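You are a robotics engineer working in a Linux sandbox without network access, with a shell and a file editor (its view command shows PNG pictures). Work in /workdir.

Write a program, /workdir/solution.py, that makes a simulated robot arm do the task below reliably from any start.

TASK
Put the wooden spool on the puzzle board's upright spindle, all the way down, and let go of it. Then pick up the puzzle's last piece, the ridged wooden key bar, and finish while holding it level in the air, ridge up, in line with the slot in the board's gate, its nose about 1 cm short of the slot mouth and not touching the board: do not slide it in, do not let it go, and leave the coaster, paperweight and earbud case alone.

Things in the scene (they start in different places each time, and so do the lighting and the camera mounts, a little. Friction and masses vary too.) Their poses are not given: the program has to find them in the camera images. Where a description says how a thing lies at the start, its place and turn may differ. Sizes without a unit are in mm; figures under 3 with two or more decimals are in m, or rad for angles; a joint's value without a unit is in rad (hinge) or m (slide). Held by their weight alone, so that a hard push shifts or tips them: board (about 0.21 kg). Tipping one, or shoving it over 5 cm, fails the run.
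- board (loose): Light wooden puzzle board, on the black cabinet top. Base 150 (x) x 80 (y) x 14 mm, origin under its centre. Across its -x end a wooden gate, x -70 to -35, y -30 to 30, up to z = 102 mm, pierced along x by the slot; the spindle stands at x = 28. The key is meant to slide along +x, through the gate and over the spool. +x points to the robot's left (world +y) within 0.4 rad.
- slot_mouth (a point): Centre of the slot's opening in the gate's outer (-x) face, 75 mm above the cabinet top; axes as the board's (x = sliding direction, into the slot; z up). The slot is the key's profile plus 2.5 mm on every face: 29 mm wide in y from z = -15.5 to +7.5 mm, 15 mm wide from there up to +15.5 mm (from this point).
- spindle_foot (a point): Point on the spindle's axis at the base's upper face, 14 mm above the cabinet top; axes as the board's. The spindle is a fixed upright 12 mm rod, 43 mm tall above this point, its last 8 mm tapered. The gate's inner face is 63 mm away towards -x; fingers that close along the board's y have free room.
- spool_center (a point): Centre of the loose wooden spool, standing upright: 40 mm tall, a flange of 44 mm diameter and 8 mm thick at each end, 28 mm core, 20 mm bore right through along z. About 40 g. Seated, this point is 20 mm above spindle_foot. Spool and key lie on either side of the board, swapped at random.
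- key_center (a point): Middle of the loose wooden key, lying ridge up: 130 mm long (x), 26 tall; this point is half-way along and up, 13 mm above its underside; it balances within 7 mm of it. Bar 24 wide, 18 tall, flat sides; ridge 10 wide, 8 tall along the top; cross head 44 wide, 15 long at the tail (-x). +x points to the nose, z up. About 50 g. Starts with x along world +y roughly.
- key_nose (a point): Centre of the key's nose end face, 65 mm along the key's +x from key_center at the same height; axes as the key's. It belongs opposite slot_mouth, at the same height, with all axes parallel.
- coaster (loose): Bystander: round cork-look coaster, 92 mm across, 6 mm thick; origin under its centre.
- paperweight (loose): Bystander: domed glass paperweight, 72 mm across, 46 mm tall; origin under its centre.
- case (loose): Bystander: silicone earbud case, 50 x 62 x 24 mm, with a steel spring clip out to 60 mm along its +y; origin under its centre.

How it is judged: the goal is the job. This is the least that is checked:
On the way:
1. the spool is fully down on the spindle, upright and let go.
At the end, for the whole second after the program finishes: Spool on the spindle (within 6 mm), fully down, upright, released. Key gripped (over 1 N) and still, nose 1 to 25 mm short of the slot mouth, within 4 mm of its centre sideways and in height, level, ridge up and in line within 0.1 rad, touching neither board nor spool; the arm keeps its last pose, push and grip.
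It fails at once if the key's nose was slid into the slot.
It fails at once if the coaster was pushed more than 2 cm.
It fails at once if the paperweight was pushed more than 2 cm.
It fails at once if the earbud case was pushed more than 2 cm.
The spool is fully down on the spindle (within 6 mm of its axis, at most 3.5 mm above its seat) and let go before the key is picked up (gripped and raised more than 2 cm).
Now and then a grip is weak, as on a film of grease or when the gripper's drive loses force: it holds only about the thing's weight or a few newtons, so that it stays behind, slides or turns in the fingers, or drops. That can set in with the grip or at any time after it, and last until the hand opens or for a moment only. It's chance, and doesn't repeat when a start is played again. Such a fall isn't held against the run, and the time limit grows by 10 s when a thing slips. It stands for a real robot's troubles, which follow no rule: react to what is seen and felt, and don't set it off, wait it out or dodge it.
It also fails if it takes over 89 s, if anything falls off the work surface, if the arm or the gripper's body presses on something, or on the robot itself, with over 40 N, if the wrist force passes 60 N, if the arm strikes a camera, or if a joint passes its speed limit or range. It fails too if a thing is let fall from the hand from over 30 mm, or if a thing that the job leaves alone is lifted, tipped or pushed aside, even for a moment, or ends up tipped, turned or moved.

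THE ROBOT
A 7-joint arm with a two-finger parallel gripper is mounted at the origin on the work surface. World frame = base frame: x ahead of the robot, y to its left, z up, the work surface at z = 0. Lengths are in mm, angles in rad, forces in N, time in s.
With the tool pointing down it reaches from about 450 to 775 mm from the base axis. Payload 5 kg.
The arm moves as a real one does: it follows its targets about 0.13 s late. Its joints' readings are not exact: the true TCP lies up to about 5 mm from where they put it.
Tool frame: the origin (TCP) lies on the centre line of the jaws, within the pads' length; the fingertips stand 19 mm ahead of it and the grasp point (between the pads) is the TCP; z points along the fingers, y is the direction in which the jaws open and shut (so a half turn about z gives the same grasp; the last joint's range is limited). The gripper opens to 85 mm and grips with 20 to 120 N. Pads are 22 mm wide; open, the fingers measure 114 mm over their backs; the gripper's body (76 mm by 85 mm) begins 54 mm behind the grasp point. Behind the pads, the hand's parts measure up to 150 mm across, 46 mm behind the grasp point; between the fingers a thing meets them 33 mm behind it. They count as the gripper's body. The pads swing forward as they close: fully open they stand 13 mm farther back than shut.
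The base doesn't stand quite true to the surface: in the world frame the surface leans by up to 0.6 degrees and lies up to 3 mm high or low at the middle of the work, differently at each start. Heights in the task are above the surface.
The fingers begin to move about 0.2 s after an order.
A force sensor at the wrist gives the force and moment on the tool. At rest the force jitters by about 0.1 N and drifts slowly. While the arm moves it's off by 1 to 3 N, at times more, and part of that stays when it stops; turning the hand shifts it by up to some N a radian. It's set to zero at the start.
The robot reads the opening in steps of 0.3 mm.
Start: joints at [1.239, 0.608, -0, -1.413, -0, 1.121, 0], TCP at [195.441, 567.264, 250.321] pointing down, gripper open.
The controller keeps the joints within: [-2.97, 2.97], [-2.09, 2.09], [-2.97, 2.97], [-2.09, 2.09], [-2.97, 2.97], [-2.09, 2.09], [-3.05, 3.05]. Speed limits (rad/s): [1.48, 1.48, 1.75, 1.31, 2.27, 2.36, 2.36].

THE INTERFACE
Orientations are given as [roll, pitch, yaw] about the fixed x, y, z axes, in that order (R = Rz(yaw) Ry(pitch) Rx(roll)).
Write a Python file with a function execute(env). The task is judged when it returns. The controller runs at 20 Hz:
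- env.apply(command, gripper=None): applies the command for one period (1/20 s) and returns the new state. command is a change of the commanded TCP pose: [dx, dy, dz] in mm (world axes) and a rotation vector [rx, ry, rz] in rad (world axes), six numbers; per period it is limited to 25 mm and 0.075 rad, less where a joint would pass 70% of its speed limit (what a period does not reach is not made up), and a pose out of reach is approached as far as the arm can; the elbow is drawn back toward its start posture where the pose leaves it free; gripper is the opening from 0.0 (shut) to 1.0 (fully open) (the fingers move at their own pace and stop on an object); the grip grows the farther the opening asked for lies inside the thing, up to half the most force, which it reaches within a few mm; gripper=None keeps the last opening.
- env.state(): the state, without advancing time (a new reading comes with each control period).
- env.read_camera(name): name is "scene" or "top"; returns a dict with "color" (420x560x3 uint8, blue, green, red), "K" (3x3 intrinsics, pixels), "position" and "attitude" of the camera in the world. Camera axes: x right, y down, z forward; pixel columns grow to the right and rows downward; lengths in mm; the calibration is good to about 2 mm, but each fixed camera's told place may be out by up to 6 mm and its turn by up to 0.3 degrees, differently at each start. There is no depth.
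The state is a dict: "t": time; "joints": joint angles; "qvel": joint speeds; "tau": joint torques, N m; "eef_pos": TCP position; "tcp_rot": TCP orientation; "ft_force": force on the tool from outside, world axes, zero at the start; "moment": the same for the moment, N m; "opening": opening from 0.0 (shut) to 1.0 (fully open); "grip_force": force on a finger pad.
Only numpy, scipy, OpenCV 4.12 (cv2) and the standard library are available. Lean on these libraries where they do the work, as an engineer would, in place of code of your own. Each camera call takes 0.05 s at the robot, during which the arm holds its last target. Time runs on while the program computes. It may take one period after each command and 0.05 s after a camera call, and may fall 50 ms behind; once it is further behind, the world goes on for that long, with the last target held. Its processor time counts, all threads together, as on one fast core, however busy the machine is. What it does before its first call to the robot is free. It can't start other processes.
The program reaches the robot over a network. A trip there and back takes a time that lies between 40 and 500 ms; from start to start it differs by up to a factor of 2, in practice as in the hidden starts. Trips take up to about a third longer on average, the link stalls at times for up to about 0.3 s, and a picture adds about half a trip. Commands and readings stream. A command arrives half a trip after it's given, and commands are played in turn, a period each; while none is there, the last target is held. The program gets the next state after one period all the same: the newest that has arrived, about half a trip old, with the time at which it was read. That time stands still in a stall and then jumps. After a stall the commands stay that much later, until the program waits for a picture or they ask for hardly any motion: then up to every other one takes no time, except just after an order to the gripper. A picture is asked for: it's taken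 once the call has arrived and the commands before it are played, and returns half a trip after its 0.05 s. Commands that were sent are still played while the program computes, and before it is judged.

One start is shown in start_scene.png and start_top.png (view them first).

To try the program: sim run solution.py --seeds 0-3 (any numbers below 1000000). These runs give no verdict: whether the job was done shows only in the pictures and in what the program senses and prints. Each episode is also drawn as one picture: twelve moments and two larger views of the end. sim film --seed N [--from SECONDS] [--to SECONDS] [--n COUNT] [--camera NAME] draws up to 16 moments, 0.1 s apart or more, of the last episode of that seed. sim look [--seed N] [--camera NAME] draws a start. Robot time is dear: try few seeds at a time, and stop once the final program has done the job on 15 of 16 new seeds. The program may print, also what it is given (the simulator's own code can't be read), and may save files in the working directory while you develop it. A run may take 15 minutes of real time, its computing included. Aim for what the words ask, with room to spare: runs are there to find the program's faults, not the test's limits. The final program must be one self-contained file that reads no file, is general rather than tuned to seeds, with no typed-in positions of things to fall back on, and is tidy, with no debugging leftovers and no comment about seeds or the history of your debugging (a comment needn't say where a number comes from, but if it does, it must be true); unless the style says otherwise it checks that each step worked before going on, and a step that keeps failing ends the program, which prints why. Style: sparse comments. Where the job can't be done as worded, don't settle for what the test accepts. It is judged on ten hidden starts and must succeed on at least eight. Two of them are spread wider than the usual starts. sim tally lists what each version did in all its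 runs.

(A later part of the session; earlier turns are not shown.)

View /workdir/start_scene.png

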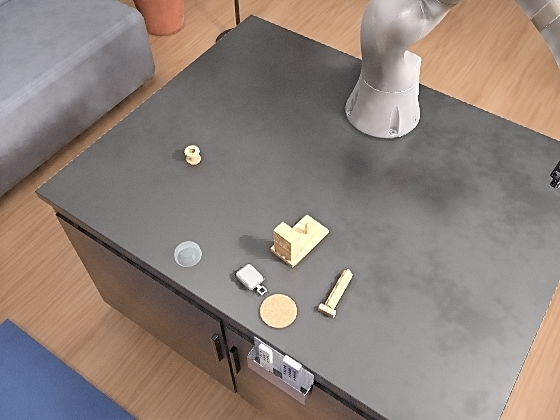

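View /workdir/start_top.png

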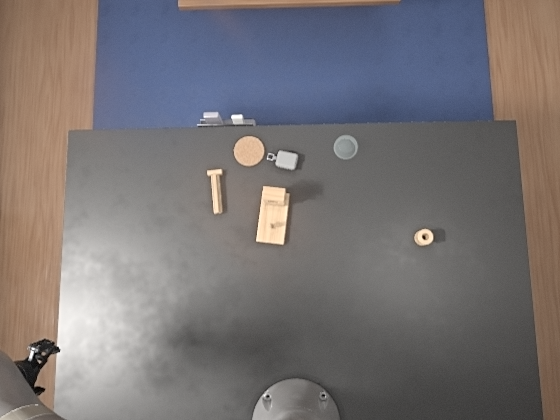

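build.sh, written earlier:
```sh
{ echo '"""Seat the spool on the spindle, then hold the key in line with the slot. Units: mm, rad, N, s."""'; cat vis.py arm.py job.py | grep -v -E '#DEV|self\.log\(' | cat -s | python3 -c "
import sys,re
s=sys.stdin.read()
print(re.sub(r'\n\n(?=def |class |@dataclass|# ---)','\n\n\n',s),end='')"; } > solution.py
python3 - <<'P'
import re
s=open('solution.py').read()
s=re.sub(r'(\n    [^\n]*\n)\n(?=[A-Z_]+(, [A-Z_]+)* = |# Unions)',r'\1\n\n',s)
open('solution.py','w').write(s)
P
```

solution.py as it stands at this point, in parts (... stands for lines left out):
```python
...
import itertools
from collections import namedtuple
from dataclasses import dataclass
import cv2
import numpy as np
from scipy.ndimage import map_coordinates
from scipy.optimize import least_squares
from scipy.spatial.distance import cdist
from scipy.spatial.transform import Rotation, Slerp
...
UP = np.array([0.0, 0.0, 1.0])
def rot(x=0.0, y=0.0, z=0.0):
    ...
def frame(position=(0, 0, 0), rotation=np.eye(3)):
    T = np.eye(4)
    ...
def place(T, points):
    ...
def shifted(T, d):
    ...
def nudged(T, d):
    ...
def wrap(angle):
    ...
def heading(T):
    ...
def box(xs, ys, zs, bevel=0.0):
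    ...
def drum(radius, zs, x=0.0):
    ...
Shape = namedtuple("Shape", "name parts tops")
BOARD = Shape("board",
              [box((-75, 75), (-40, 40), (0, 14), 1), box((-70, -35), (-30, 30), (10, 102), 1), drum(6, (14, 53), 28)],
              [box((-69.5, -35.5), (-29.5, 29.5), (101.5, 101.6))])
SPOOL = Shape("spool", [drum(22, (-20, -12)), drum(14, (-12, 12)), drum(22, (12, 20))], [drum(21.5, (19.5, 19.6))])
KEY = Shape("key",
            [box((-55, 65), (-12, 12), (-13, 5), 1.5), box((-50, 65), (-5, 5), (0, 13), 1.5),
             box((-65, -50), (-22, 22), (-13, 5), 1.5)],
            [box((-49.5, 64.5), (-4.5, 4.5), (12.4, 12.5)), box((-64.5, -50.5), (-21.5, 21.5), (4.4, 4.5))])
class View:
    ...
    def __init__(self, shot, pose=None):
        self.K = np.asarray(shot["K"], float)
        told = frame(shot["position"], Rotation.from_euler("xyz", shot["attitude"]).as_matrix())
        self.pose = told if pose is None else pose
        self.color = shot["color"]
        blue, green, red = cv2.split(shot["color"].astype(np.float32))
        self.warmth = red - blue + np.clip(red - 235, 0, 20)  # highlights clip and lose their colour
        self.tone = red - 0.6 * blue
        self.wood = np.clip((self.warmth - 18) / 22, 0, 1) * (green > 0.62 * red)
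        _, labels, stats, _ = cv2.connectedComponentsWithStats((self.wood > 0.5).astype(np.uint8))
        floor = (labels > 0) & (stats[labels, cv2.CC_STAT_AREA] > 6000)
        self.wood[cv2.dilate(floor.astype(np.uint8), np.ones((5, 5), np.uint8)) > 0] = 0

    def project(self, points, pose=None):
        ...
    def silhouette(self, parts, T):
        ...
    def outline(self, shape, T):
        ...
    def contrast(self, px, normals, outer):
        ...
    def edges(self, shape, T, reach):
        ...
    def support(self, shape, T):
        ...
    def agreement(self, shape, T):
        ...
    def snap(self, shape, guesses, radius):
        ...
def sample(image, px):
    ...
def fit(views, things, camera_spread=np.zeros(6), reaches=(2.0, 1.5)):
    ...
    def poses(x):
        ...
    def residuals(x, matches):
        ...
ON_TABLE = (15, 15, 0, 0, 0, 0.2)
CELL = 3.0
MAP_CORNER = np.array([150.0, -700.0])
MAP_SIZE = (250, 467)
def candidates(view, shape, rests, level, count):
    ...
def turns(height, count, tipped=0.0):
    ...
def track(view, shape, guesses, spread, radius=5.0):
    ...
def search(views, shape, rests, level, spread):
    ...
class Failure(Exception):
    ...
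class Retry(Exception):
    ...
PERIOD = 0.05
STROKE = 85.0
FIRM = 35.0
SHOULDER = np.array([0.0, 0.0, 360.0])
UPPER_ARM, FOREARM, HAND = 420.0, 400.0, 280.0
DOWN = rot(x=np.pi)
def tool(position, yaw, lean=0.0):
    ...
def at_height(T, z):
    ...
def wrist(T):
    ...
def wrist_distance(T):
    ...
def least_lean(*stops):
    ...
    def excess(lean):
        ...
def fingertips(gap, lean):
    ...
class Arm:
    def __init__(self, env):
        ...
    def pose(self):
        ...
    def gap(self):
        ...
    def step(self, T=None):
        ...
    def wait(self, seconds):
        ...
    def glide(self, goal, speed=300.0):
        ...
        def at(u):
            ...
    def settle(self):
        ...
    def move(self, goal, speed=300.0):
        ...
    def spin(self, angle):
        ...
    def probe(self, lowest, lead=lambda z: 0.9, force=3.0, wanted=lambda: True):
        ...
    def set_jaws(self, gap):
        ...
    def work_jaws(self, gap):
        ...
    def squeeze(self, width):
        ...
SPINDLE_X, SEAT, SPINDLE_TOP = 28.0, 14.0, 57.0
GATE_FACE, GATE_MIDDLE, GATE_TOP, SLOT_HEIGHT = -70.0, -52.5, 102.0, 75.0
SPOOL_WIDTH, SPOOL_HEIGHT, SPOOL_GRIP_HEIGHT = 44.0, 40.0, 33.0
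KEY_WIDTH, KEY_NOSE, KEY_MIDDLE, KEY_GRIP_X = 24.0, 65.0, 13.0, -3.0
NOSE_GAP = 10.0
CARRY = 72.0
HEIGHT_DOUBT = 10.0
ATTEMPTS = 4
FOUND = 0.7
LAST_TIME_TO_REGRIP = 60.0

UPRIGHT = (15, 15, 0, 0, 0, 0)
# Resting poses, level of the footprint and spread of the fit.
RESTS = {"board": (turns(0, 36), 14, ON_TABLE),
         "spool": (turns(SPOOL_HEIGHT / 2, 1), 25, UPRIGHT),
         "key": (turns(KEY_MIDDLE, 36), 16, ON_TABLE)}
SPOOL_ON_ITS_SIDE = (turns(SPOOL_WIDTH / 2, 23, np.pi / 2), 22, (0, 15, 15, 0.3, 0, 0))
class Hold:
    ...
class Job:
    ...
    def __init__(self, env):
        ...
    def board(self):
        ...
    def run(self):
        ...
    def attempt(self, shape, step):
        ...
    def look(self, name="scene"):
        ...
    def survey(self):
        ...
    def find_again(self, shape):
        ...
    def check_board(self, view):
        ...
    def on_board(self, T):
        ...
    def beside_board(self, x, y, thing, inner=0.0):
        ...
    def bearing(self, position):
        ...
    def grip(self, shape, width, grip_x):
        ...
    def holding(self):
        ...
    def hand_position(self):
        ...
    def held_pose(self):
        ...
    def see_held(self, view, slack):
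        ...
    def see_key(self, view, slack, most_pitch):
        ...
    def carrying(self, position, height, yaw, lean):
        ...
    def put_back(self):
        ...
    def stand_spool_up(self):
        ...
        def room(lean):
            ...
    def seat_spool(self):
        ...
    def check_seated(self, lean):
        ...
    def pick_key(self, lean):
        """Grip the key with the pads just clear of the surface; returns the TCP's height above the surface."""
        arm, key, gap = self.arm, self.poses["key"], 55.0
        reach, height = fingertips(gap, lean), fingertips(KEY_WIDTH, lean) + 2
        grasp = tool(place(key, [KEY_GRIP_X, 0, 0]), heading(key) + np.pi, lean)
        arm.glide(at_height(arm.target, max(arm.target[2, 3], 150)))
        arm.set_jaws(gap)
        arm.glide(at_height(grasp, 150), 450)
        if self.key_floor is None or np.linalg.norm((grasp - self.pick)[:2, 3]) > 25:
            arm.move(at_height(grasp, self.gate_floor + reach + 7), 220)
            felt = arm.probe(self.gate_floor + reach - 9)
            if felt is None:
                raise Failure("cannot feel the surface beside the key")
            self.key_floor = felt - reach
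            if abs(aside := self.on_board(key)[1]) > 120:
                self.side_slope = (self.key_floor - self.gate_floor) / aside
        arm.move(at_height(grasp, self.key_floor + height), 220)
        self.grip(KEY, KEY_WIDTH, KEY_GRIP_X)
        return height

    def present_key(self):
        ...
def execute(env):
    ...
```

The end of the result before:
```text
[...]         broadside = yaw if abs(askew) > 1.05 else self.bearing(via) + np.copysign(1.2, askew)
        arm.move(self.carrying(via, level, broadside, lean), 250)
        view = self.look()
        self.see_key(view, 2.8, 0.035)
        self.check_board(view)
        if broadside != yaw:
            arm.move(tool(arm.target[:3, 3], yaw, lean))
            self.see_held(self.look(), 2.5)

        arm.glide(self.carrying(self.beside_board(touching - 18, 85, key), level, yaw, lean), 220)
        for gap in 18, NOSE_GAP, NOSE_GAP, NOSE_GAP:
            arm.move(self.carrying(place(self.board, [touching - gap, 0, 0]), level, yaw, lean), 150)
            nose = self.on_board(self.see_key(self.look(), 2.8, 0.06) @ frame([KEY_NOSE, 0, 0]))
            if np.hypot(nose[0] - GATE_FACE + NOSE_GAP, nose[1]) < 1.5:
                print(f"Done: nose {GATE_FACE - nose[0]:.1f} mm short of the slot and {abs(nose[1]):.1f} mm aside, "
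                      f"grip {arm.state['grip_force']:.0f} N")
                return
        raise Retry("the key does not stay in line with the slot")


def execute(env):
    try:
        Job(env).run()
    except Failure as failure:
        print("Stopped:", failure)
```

```bash
cd /workdir; python3 - <<'E'
def sub(s,a,b):
    assert s.count(a)==1,(s.count(a),a)
    return s.replace(a,b)
s=open('job.py').read()
s=sub(s,'''            arm.move(at_height(grasp, self.gate_floor + reach + 7), 220)
            felt = arm.probe(self.gate_floor + reach - 9)
''','''            doubt = 3 + 0.012 * np.linalg.norm(self.on_board(key)[:2] - [GATE_MIDDLE, 0])
            arm.move(at_height(grasp, self.gate_floor + reach + doubt), 220)
            felt = arm.probe(self.gate_floor + reach - doubt - 2)
''')
s=sub(s,"FOUND = 0.7\n","FOUND = 0.65\n")
s=sub(s,"LAST_TIME_TO_REGRIP = 60.0\n","LAST_TIME_TO_REGRIP = 60.0  # later, a weak grip is kept for as long as the key is seen to stay put\n")
open('job.py','w').write(s)
s=open('vis.py').read()
s=sub(s,'self.color = shot["color"]\n','self.color = shot["color"]  #DEV\n')
open('vis.py','w').write(s)
E
sh build.sh; sed -n 345,470p solution.py; sim run solution.py --seeds 100-107
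```

```text
        elbow = np.arccos(np.clip((span ** 2 - UPPER_ARM ** 2 - FOREARM ** 2) / (2 * UPPER_ARM * FOREARM), -1, 1))
        travel = np.linalg.norm(np.diff([T[:3, 3] for T in path], axis=0), axis=1)
        turning = max(abs(polar[1, 1] - polar[0, 1]) / 0.8, abs(twist[1] - twist[0]) / 1.0)
        clock = np.r_[0, np.cumsum(np.maximum.reduce(
            [travel / speed, np.abs(np.diff(elbow)) / 0.7, np.full(10, turning / 10 + 1e-6)]))]
        steps = int(np.ceil((clock[-1] + min(0.4, 0.1 + np.sqrt(clock[-1]))) / PERIOD))
        ramp = np.minimum(np.arange(1, steps + 1), np.arange(steps, 0, -1))
        progress = np.cumsum(np.minimum(ramp, 8.0))
        for u in np.interp(progress / progress[-1] * clock[-1], clock, knots):
            self.step(at(min(u, 1.0)))

    def settle(self):
        """Wait until the arm stands still; false if it stopped short of its target."""
        began = since = self.state["t"]
        anchor = self.pose
        while (miss := np.abs(self.pose - self.target)).max() > 0.15 or miss[:3, :3].max() > 0.003:
            self.step()
            if np.abs(self.pose - anchor).max() > 0.05:
                anchor, since = self.pose, self.state["t"]
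            if self.state["t"] > max(since + 0.6, began + 1.0) or self.state["t"] > began + 4:
                self.target = self.pose
                return False
        return True

    def move(self, goal, speed=300.0):
        for _ in range(3):
            self.glide(goal, speed)
            if self.settle():
                return
        raise Failure(f"the hand cannot get to {np.round(goal[:3, 3])}")

    def spin(self, angle):
        """Turn the last joint alone."""
        start = self.target
        for u in np.linspace(0, np.pi, int(abs(angle) / 0.04) + 2)[1:]:
            self.step(start @ frame(rotation=rot(z=angle * (1 - np.cos(u)) / 2)))
        self.settle()

    def probe(self, lowest, lead=lambda z: 0.9, force=3.0, wanted=lambda: True):
        """Go down until something is felt and return that height; None at lowest, or once no longer wanted.

        The target stays within lead(height) of the reading, which bounds the force however late the link is.
        """
        give = np.clip(np.linalg.norm(self.target[:2, 3]) / 560, 0.6, 1.2) ** 1.2  # the arm is stiffer near its base
        unloaded = self.state["ft_force"][2]
        deadline = self.state["t"] + 30
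        while (height := self.pose[2, 3]) > lowest + 0.2 and wanted():
            push = self.state["ft_force"][2] - unloaded
            if push > force:
                self.step(at_height(self.target, height + 0.3))
                return height
            if self.state["t"] > deadline:
                raise Failure("the hand does not go down")
            unloaded += 0.02 * push
            ahead = give * lead(height)
            z = max(height - ahead, self.target[2, 3] - ahead / 4, lowest)
            self.step(at_height(self.target, min(z, self.target[2, 3])))
        return None

    def set_jaws(self, gap):
        self.jaws = gap / STROKE

    def work_jaws(self, gap):
        """Order an opening and wait until the fingers have stopped."""
        self.set_jaws(gap)
        began = self.state["t"]
        first = last = self.gap
        while self.state["t"] < began + 2.5 and abs(self.gap - gap) > 1.0:
            self.wait(0.15)
            if abs(self.gap - last) < 0.4 and (abs(self.gap - first) > 2 or self.state["t"] > began + 1.2):
                break
            last = self.gap

    def squeeze(self, width):
        """Shut the jaws on a thing, easing in over the last millimetres."""
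        self.work_jaws(width + 1.5)
        for gap in width - np.arange(0, 3.1, 0.75):
            self.set_jaws(gap)
            self.step()
        self.set_jaws(0)
        until = self.state["t"] + 1.0
        while self.state["grip_force"] < FIRM and self.state["t"] < until:
            self.step()
        self.wait(0.3)
        self.weakest = self.state["grip_force"]


# --------------------------------------------------------------------- job

SPINDLE_X, SEAT, SPINDLE_TOP = 28.0, 14.0, 57.0
GATE_FACE, GATE_MIDDLE, GATE_TOP, SLOT_HEIGHT = -70.0, -52.5, 102.0, 75.0
SPOOL_WIDTH, SPOOL_HEIGHT, SPOOL_GRIP_HEIGHT = 44.0, 40.0, 33.0
KEY_WIDTH, KEY_NOSE, KEY_MIDDLE, KEY_GRIP_X = 24.0, 65.0, 13.0, -3.0
NOSE_GAP = 10.0
CARRY = 72.0
HEIGHT_DOUBT = 10.0
ATTEMPTS = 4
FOUND = 0.65
LAST_TIME_TO_REGRIP = 60.0  # later, a weak grip is kept for as long as the key is seen to stay put

UPRIGHT = (15, 15, 0, 0, 0, 0)
# Resting poses, level of the footprint and spread of the fit.
RESTS = {"board": (turns(0, 36), 14, ON_TABLE),
         "spool": (turns(SPOOL_HEIGHT / 2, 1), 25, UPRIGHT),
         "key": (turns(KEY_MIDDLE, 36), 16, ON_TABLE)}
SPOOL_ON_ITS_SIDE = (turns(SPOOL_WIDTH / 2, 23, np.pi / 2), 22, (0, 15, 15, 0.3, 0, 0))


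@dataclass
class Hold:
    shape: Shape
    width: float
    grip_x: float
    offset: np.ndarray  # from the TCP to the thing's axis at grip_x, as last seen
    seen_from: np.ndarray


class Job:
    """Poses of things are in the cameras' frame, with the surface at z = 0.

    That frame is some mm off the arm's, so held things are placed by what is seen and heights by what is felt.
    """

    def __init__(self, env):
        self.env = env
        self.arm = Arm(env)
seed 100: ran (53.03 s, 1.38 s of it while the program computed)
  peaks (forces smoothed over 0.04 s; joint_speed as a share of its limit): {'wrist_N': 27.99, 'joint_speed': 0.48}
  printed:
    Done: nose 10.1 mm short of the slot and 0.1 mm aside, grip 59 N
seed 101: ran (48.11 s, 2.18 s of it while the program computed)
  peaks (forces smoothed over 0.04 s; joint_speed as a share of its limit): {'wrist_N': 23.02, 'joint_speed': 0.5}
  printed:
    Done: nose 10.3 mm short of the slot and 0.1 mm aside, grip 59 N
seed 102: ran (54.85 s, 1.23 s of it while the program computed)
  peaks (forces smoothed over 0.04 s; joint_speed as a share of its limit): {'wrist_N': 23.37, 'joint_speed': 0.52}
  printed:
    Done: nose 9.4 mm short of the slot and 0.2 mm aside, grip 59 N
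seed 103: ran (54.37 s, 1.38 s of it while the program computed)
  peaks (forces smoothed over 0.04 s; joint_speed as a share of its limit): {'wrist_N': 24.34, 'joint_speed': 0.42}
  printed:
    Done: nose 10.5 mm short of the slot and 0.1 mm aside, grip 59 N
seed 104: ran (53.67 s, 1.44 s of it while the program computed)
  peaks (forces smoothed over 0.04 s; joint_speed as a share of its limit): {'wrist_N': 26.2, 'joint_speed': 0.44}
  printed:
    Done: nose 10.1 mm short of the slot and 0.2 mm aside, grip 59 N
seed 105: ran (49.92 s, 1.38 s of it while the program computed)
  peaks (forces smoothed over 0.04 s; joint_speed as a share of its limit): {'wrist_N': 26.64, 'joint_speed': 0.45}
  printed:
    Done: nose 10.5 mm short of the slot and 0.1 mm aside, grip 59 N
seed 106: ran (48.38 s, 2.33 s of it while the program computed)
  peaks (forces smoothed over 0.04 s; joint_speed as a share of its limit): {'wrist_N': 23.1, 'joint_speed': 0.5}
  printed:
    Done: nose 9.9 mm short of the slot and 0.2 mm aside, grip 59 N
seed 107: ran (48.8 s, 1.66 s of it while the program computed)
  peaks (forces smoothed over 0.04 s; joint_speed as a share of its limit): {'wrist_N': 27.14, 'joint_speed': 0.48}
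  printed:
    Done: nose 9.9 mm short of the slot and 0.2 mm aside, grip 59 N
seed 100 drawn, picture: /workdir/pics/film_48_100.png
seed 101 drawn, picture: /workdir/pics/film_48_101.png
seed 102 drawn, picture: /workdir/pics/film_48_102.png
seed 103 drawn, picture: /workdir/pics/film_48_103.png
seed 104 drawn, picture: /workdir/pics/film_48_104.png
seed 105 drawn, picture: /workdir/pics/film_48_105.png
seed 106 drawn, picture: /workdir/pics/film_48_106.png
seed 107 drawn, picture: /workdir/pics/film_48_107.png
8 run
```

```bash
cd /workdir; sim run solution.py --seeds 108-115 | grep -v drawn; python3 - <<'E'
import cv2,glob,numpy as np
ims=[]
for s in range(100,116):
    im=cv2.imread(sorted(glob.glob(f'pics/film_*_{s}.png'))[-1])[675:,600:][110:380,150:430]
    im=cv2.resize(im,None,fx=1.7,fy=1.7,interpolation=cv2.INTER_CUBIC);cv2.putText(im,str(s),(5,20),0,.7,(0,255,255),2);ims.append(im)
cv2.imwrite('pics/ends.png',np.vstack([np.hstack(ims[i:i+4]) for i in range(0,16,4)]))
E
```

View /workdir/pics/ends.png

```text
seed 108: ran (52.63 s, 1.92 s of it while the program computed)
  peaks (forces smoothed over 0.04 s; joint_speed as a share of its limit): {'wrist_N': 25.78, 'joint_speed': 0.48}
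  printed:
    Done: nose 9.8 mm short of the slot and 0.1 mm aside, grip 59 N
seed 109: ran (46.98 s, 2.31 s of it while the program computed)
  peaks (forces smoothed over 0.04 s; joint_speed as a share of its limit): {'wrist_N': 28.05, 'joint_speed': 0.42}
  printed:
    Done: nose 9.6 mm short of the slot and 0.1 mm aside, grip 59 N
seed 110: ran (51.24 s, 1.32 s of it while the program computed)
  peaks (forces smoothed over 0.04 s; joint_speed as a share of its limit): {'wrist_N': 25.37, 'joint_speed': 0.47}
  printed:
    Done: nose 10.1 mm short of the slot and 0.0 mm aside, grip 59 N
seed 111: ran (66.93 s, 4.19 s of it while the program computed)
  peaks (forces smoothed over 0.04 s; joint_speed as a share of its limit): {'wrist_N': 23.34, 'joint_speed': 0.48}
  printed:
    42.2 s: the grip on the key went weak
    Done: nose 10.1 mm short of the slot and 0.1 mm aside, grip 59 N
seed 112: ran (53.14 s, 2.39 s of it while the program computed)
  peaks (forces smoothed over 0.04 s; joint_speed as a share of its limit): {'wrist_N': 26.14, 'joint_speed': 0.42}
  printed:
    Done: nose 10.0 mm short of the slot and 0.5 mm aside, grip 59 N
seed 113: ran (50.05 s, 2.25 s of it while the program computed)
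  peaks (forces smoothed over 0.04 s; joint_speed as a share of its limit): {'wrist_N': 27.21, 'joint_speed': 0.45}
  printed:
    Done: nose 9.8 mm short of the slot and 0.0 mm aside, grip 59 N
seed 114: ran (51.64 s, 1.76 s of it while the program computed)
  peaks (forces smoothed over 0.04 s; joint_speed as a share of its limit): {'wrist_N': 23.45, 'joint_speed': 0.41}
  printed:
    Done: nose 10.0 mm short of the slot and 0.1 mm aside, grip 59 N
seed 115: ran (74.68 s, 2.67 s of it while the program computed)
  peaks (forces smoothed over 0.04 s; joint_speed as a share of its limit): {'wrist_N': 23.69, 'joint_speed': 0.47}
  printed:
    48.5 s: the key turned in the grip
    Done: nose 10.1 mm short of the slot and 0.2 mm aside, grip 59 N
8 run
```

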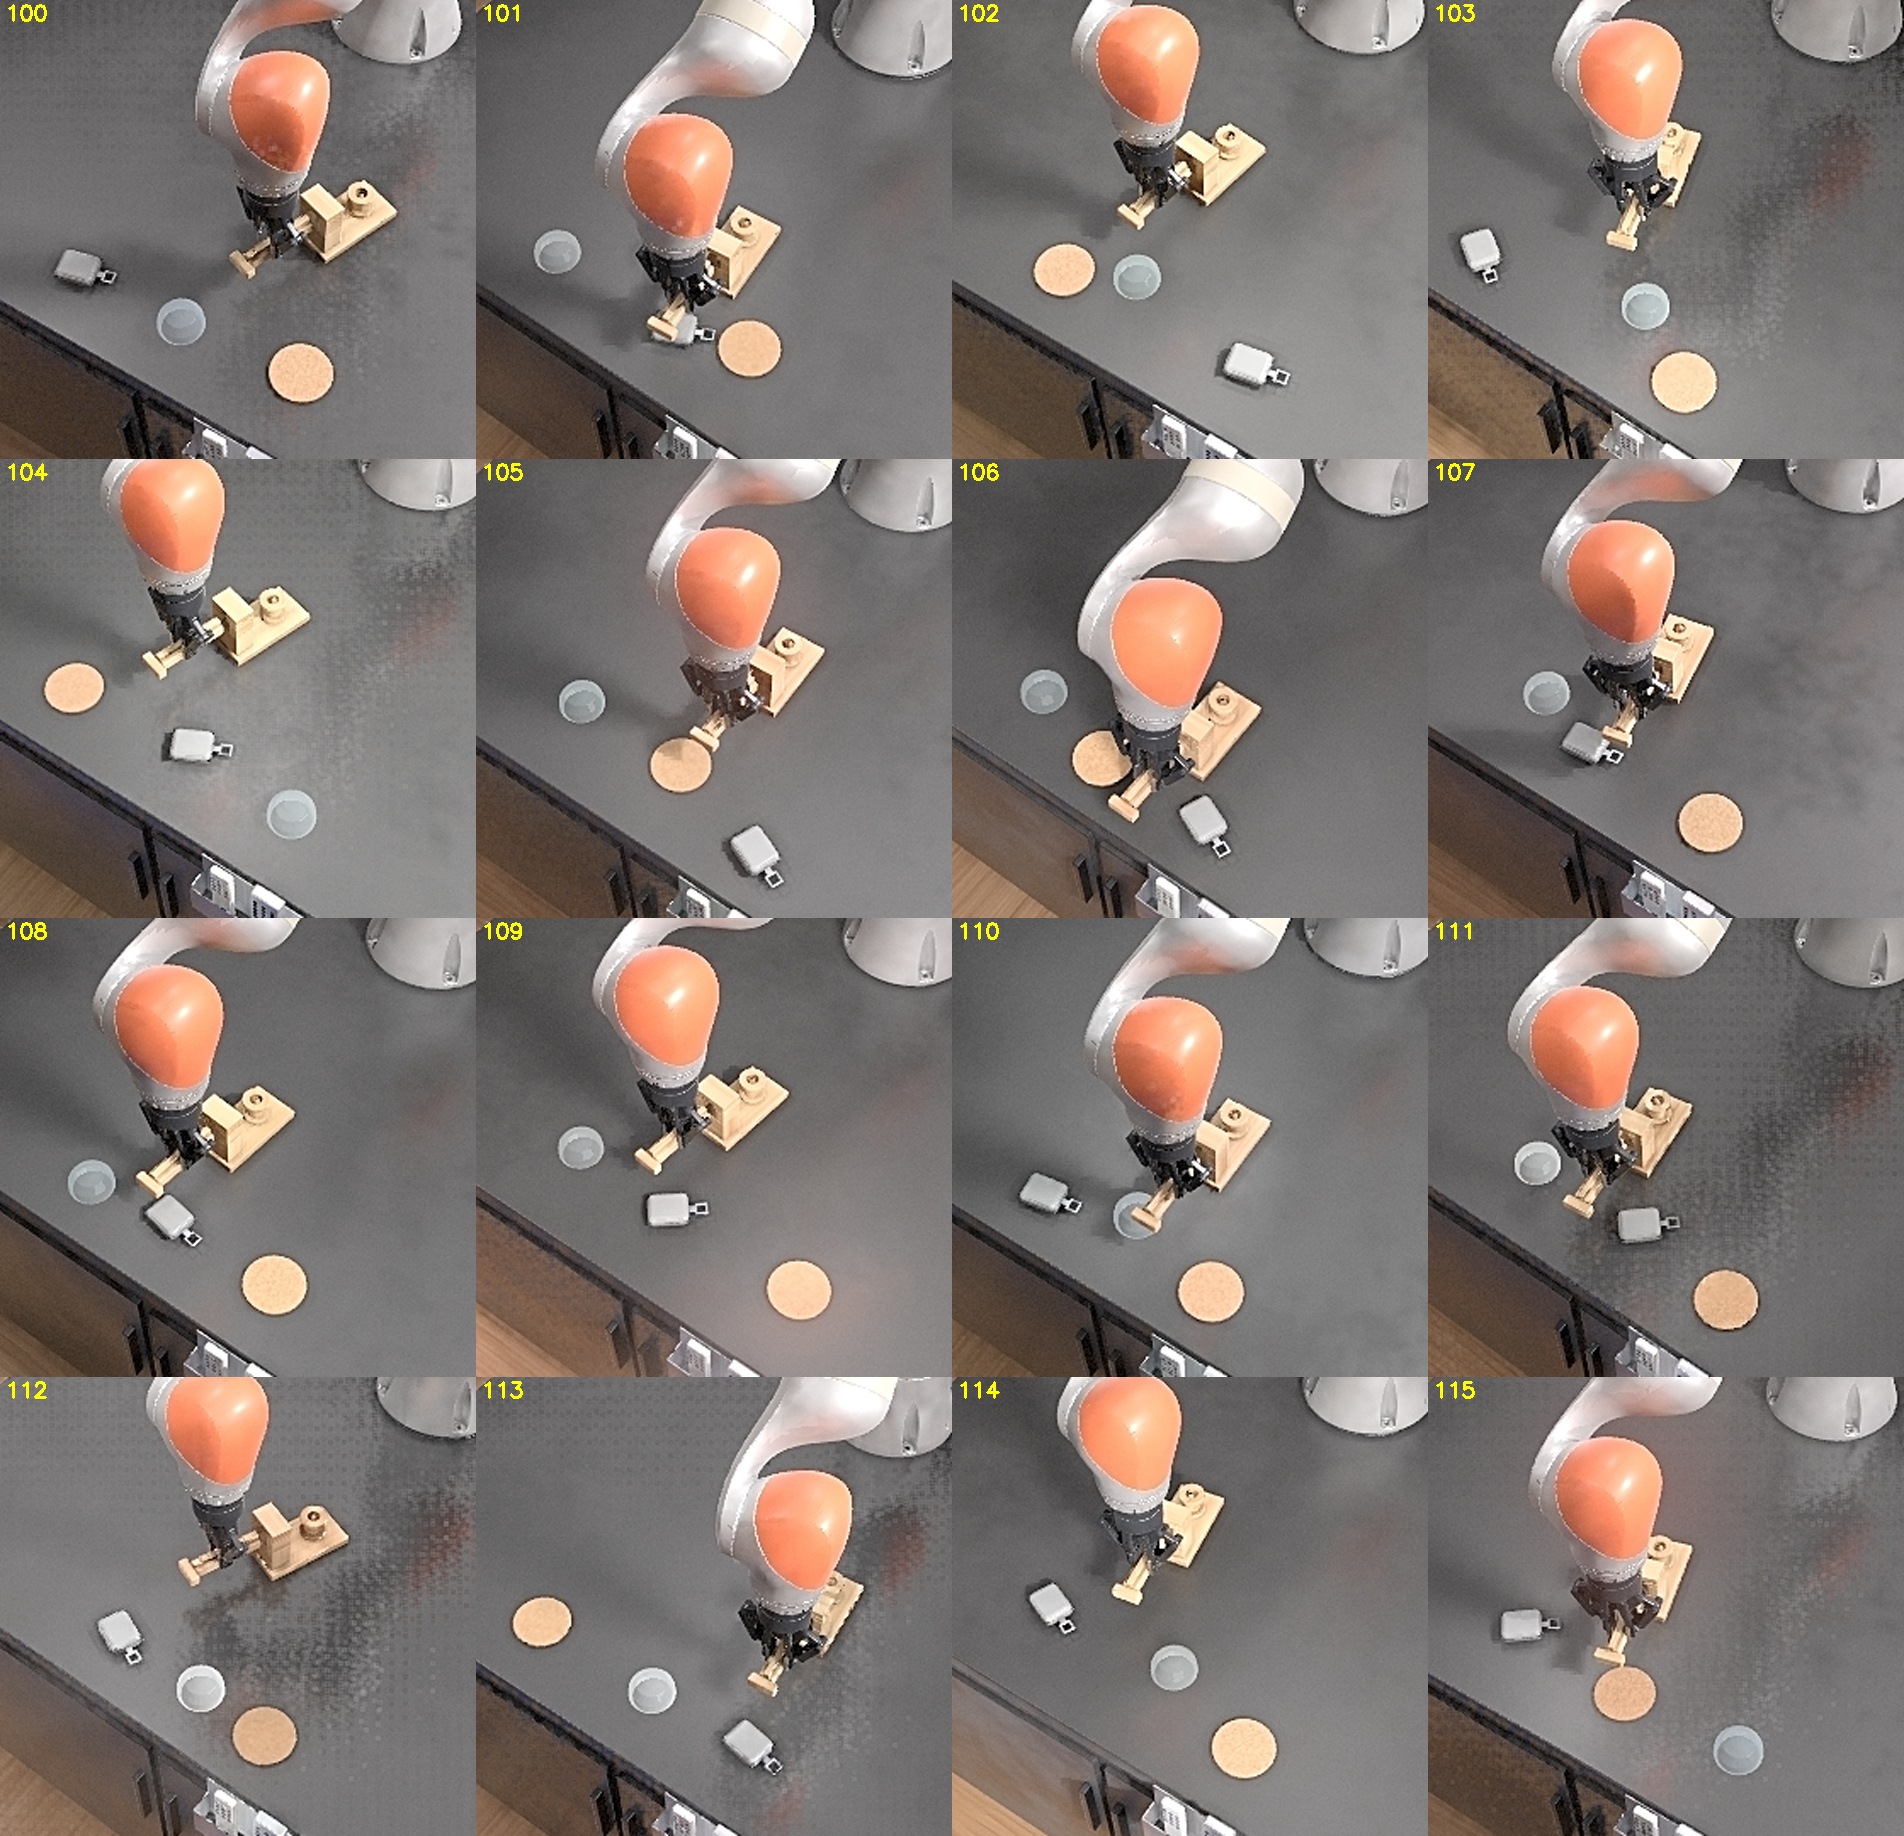

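```bash
cd /workdir; sim film --seed 115 --from 43 --to 59 --n 8; sim tally | tail -25; grep -n -i -E "seed|DEV|log\(" solution.py; ls pics | grep part
```

View /workdir/pics/part_1_115.png

```text
picture: /workdir/pics/part_1_115.png
version 1, grab.py: 2 runs, on seeds 0-1; peak wrist force 0 N, highest fall 0 mm, largest shift of a thing to be left alone 0 mm
version 2, grab.py: 10 runs, on seeds 2-11; peak wrist force 0 N, highest fall 0 mm, largest shift of a thing to be left alone 0 mm
version 3, exp1.py: 2 runs, on seeds 0-1; peak wrist force 60 N, highest fall 0 mm, largest shift of a thing to be left alone 0 mm
version 4, exp1.py: 1 runs, on seeds 0; peak wrist force 21 N, highest fall 0 mm, largest shift of a thing to be left alone 0 mm
version 5, dev.py: 2 runs, on seeds 0,9; peak wrist force 18 N, highest fall 0 mm, largest shift of a thing to be left alone 0 mm
version 6, dev.py: 4 runs, on seeds 3,5,8,11; peak wrist force 40 N, highest fall 0 mm, largest shift of a thing to be left alone 0 mm
version 7, dev.py: 8 runs, on seeds 12-19; peak wrist force 29 N, highest fall 1 mm, largest shift of a thing to be left alone 0 mm
version 8, dev.py: 4 runs, on seeds 9,12,18,20; peak wrist force 30 N, highest fall 0 mm, largest shift of a thing to be left alone 0 mm
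version 9, dev.py: 4 runs, on seeds 13,16-17,19; peak wrist force 25 N, highest fall 47 mm, largest shift of a thing to be left alone 1 mm
version 10, dev.py: 3 runs, on seeds 13,16,19; peak wrist force 24 N, highest fall 38 mm, largest shift of a thing to be left alone 7 mm
version 11, solution.py as it stands: 16 runs, on seeds 100-115; peak wrist force 28 N, highest fall 1 mm, largest shift of a thing to be left alone 0 mm
179:    """Fit (shape, pose, spread) things to the edges; spread is each axis' prior deviation, 0 if fixed."""
part_0_9.png
part_1_115.png
```

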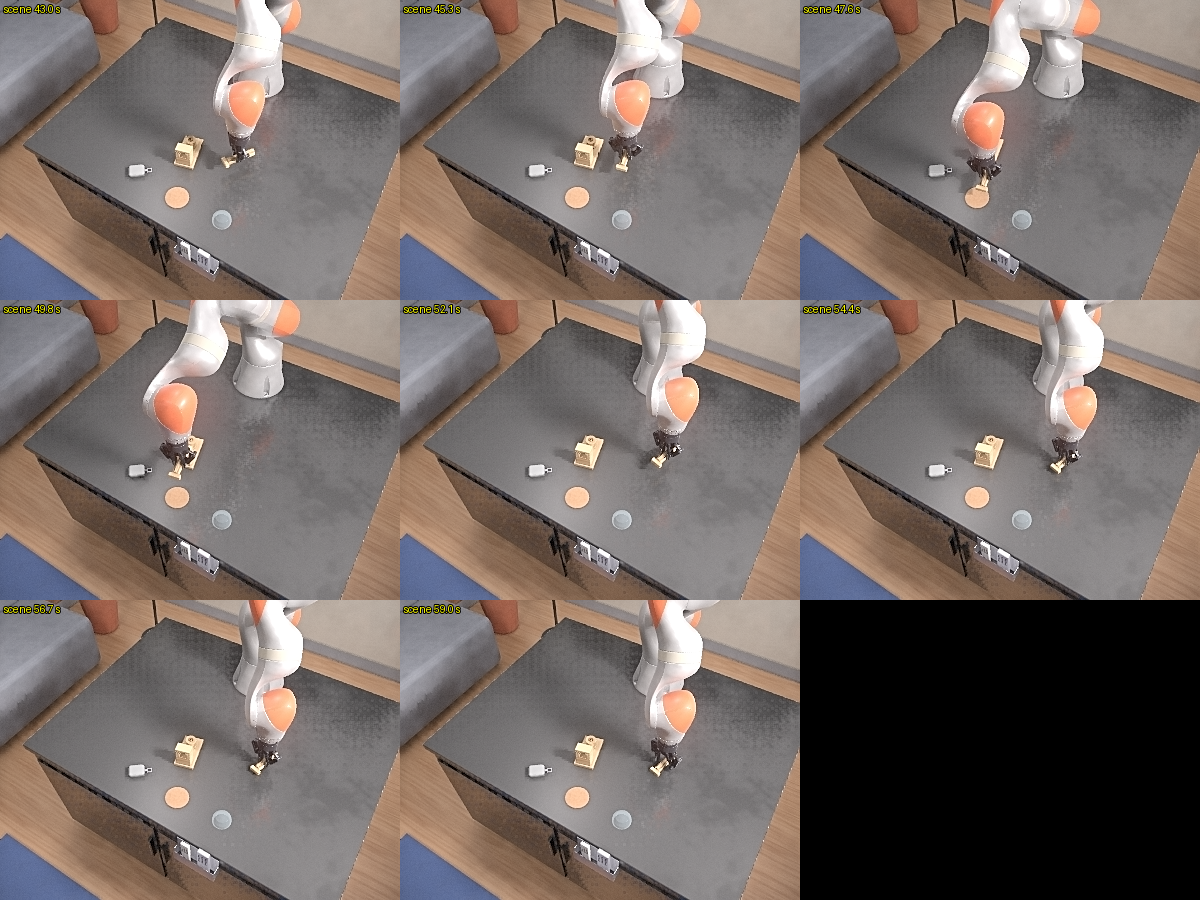

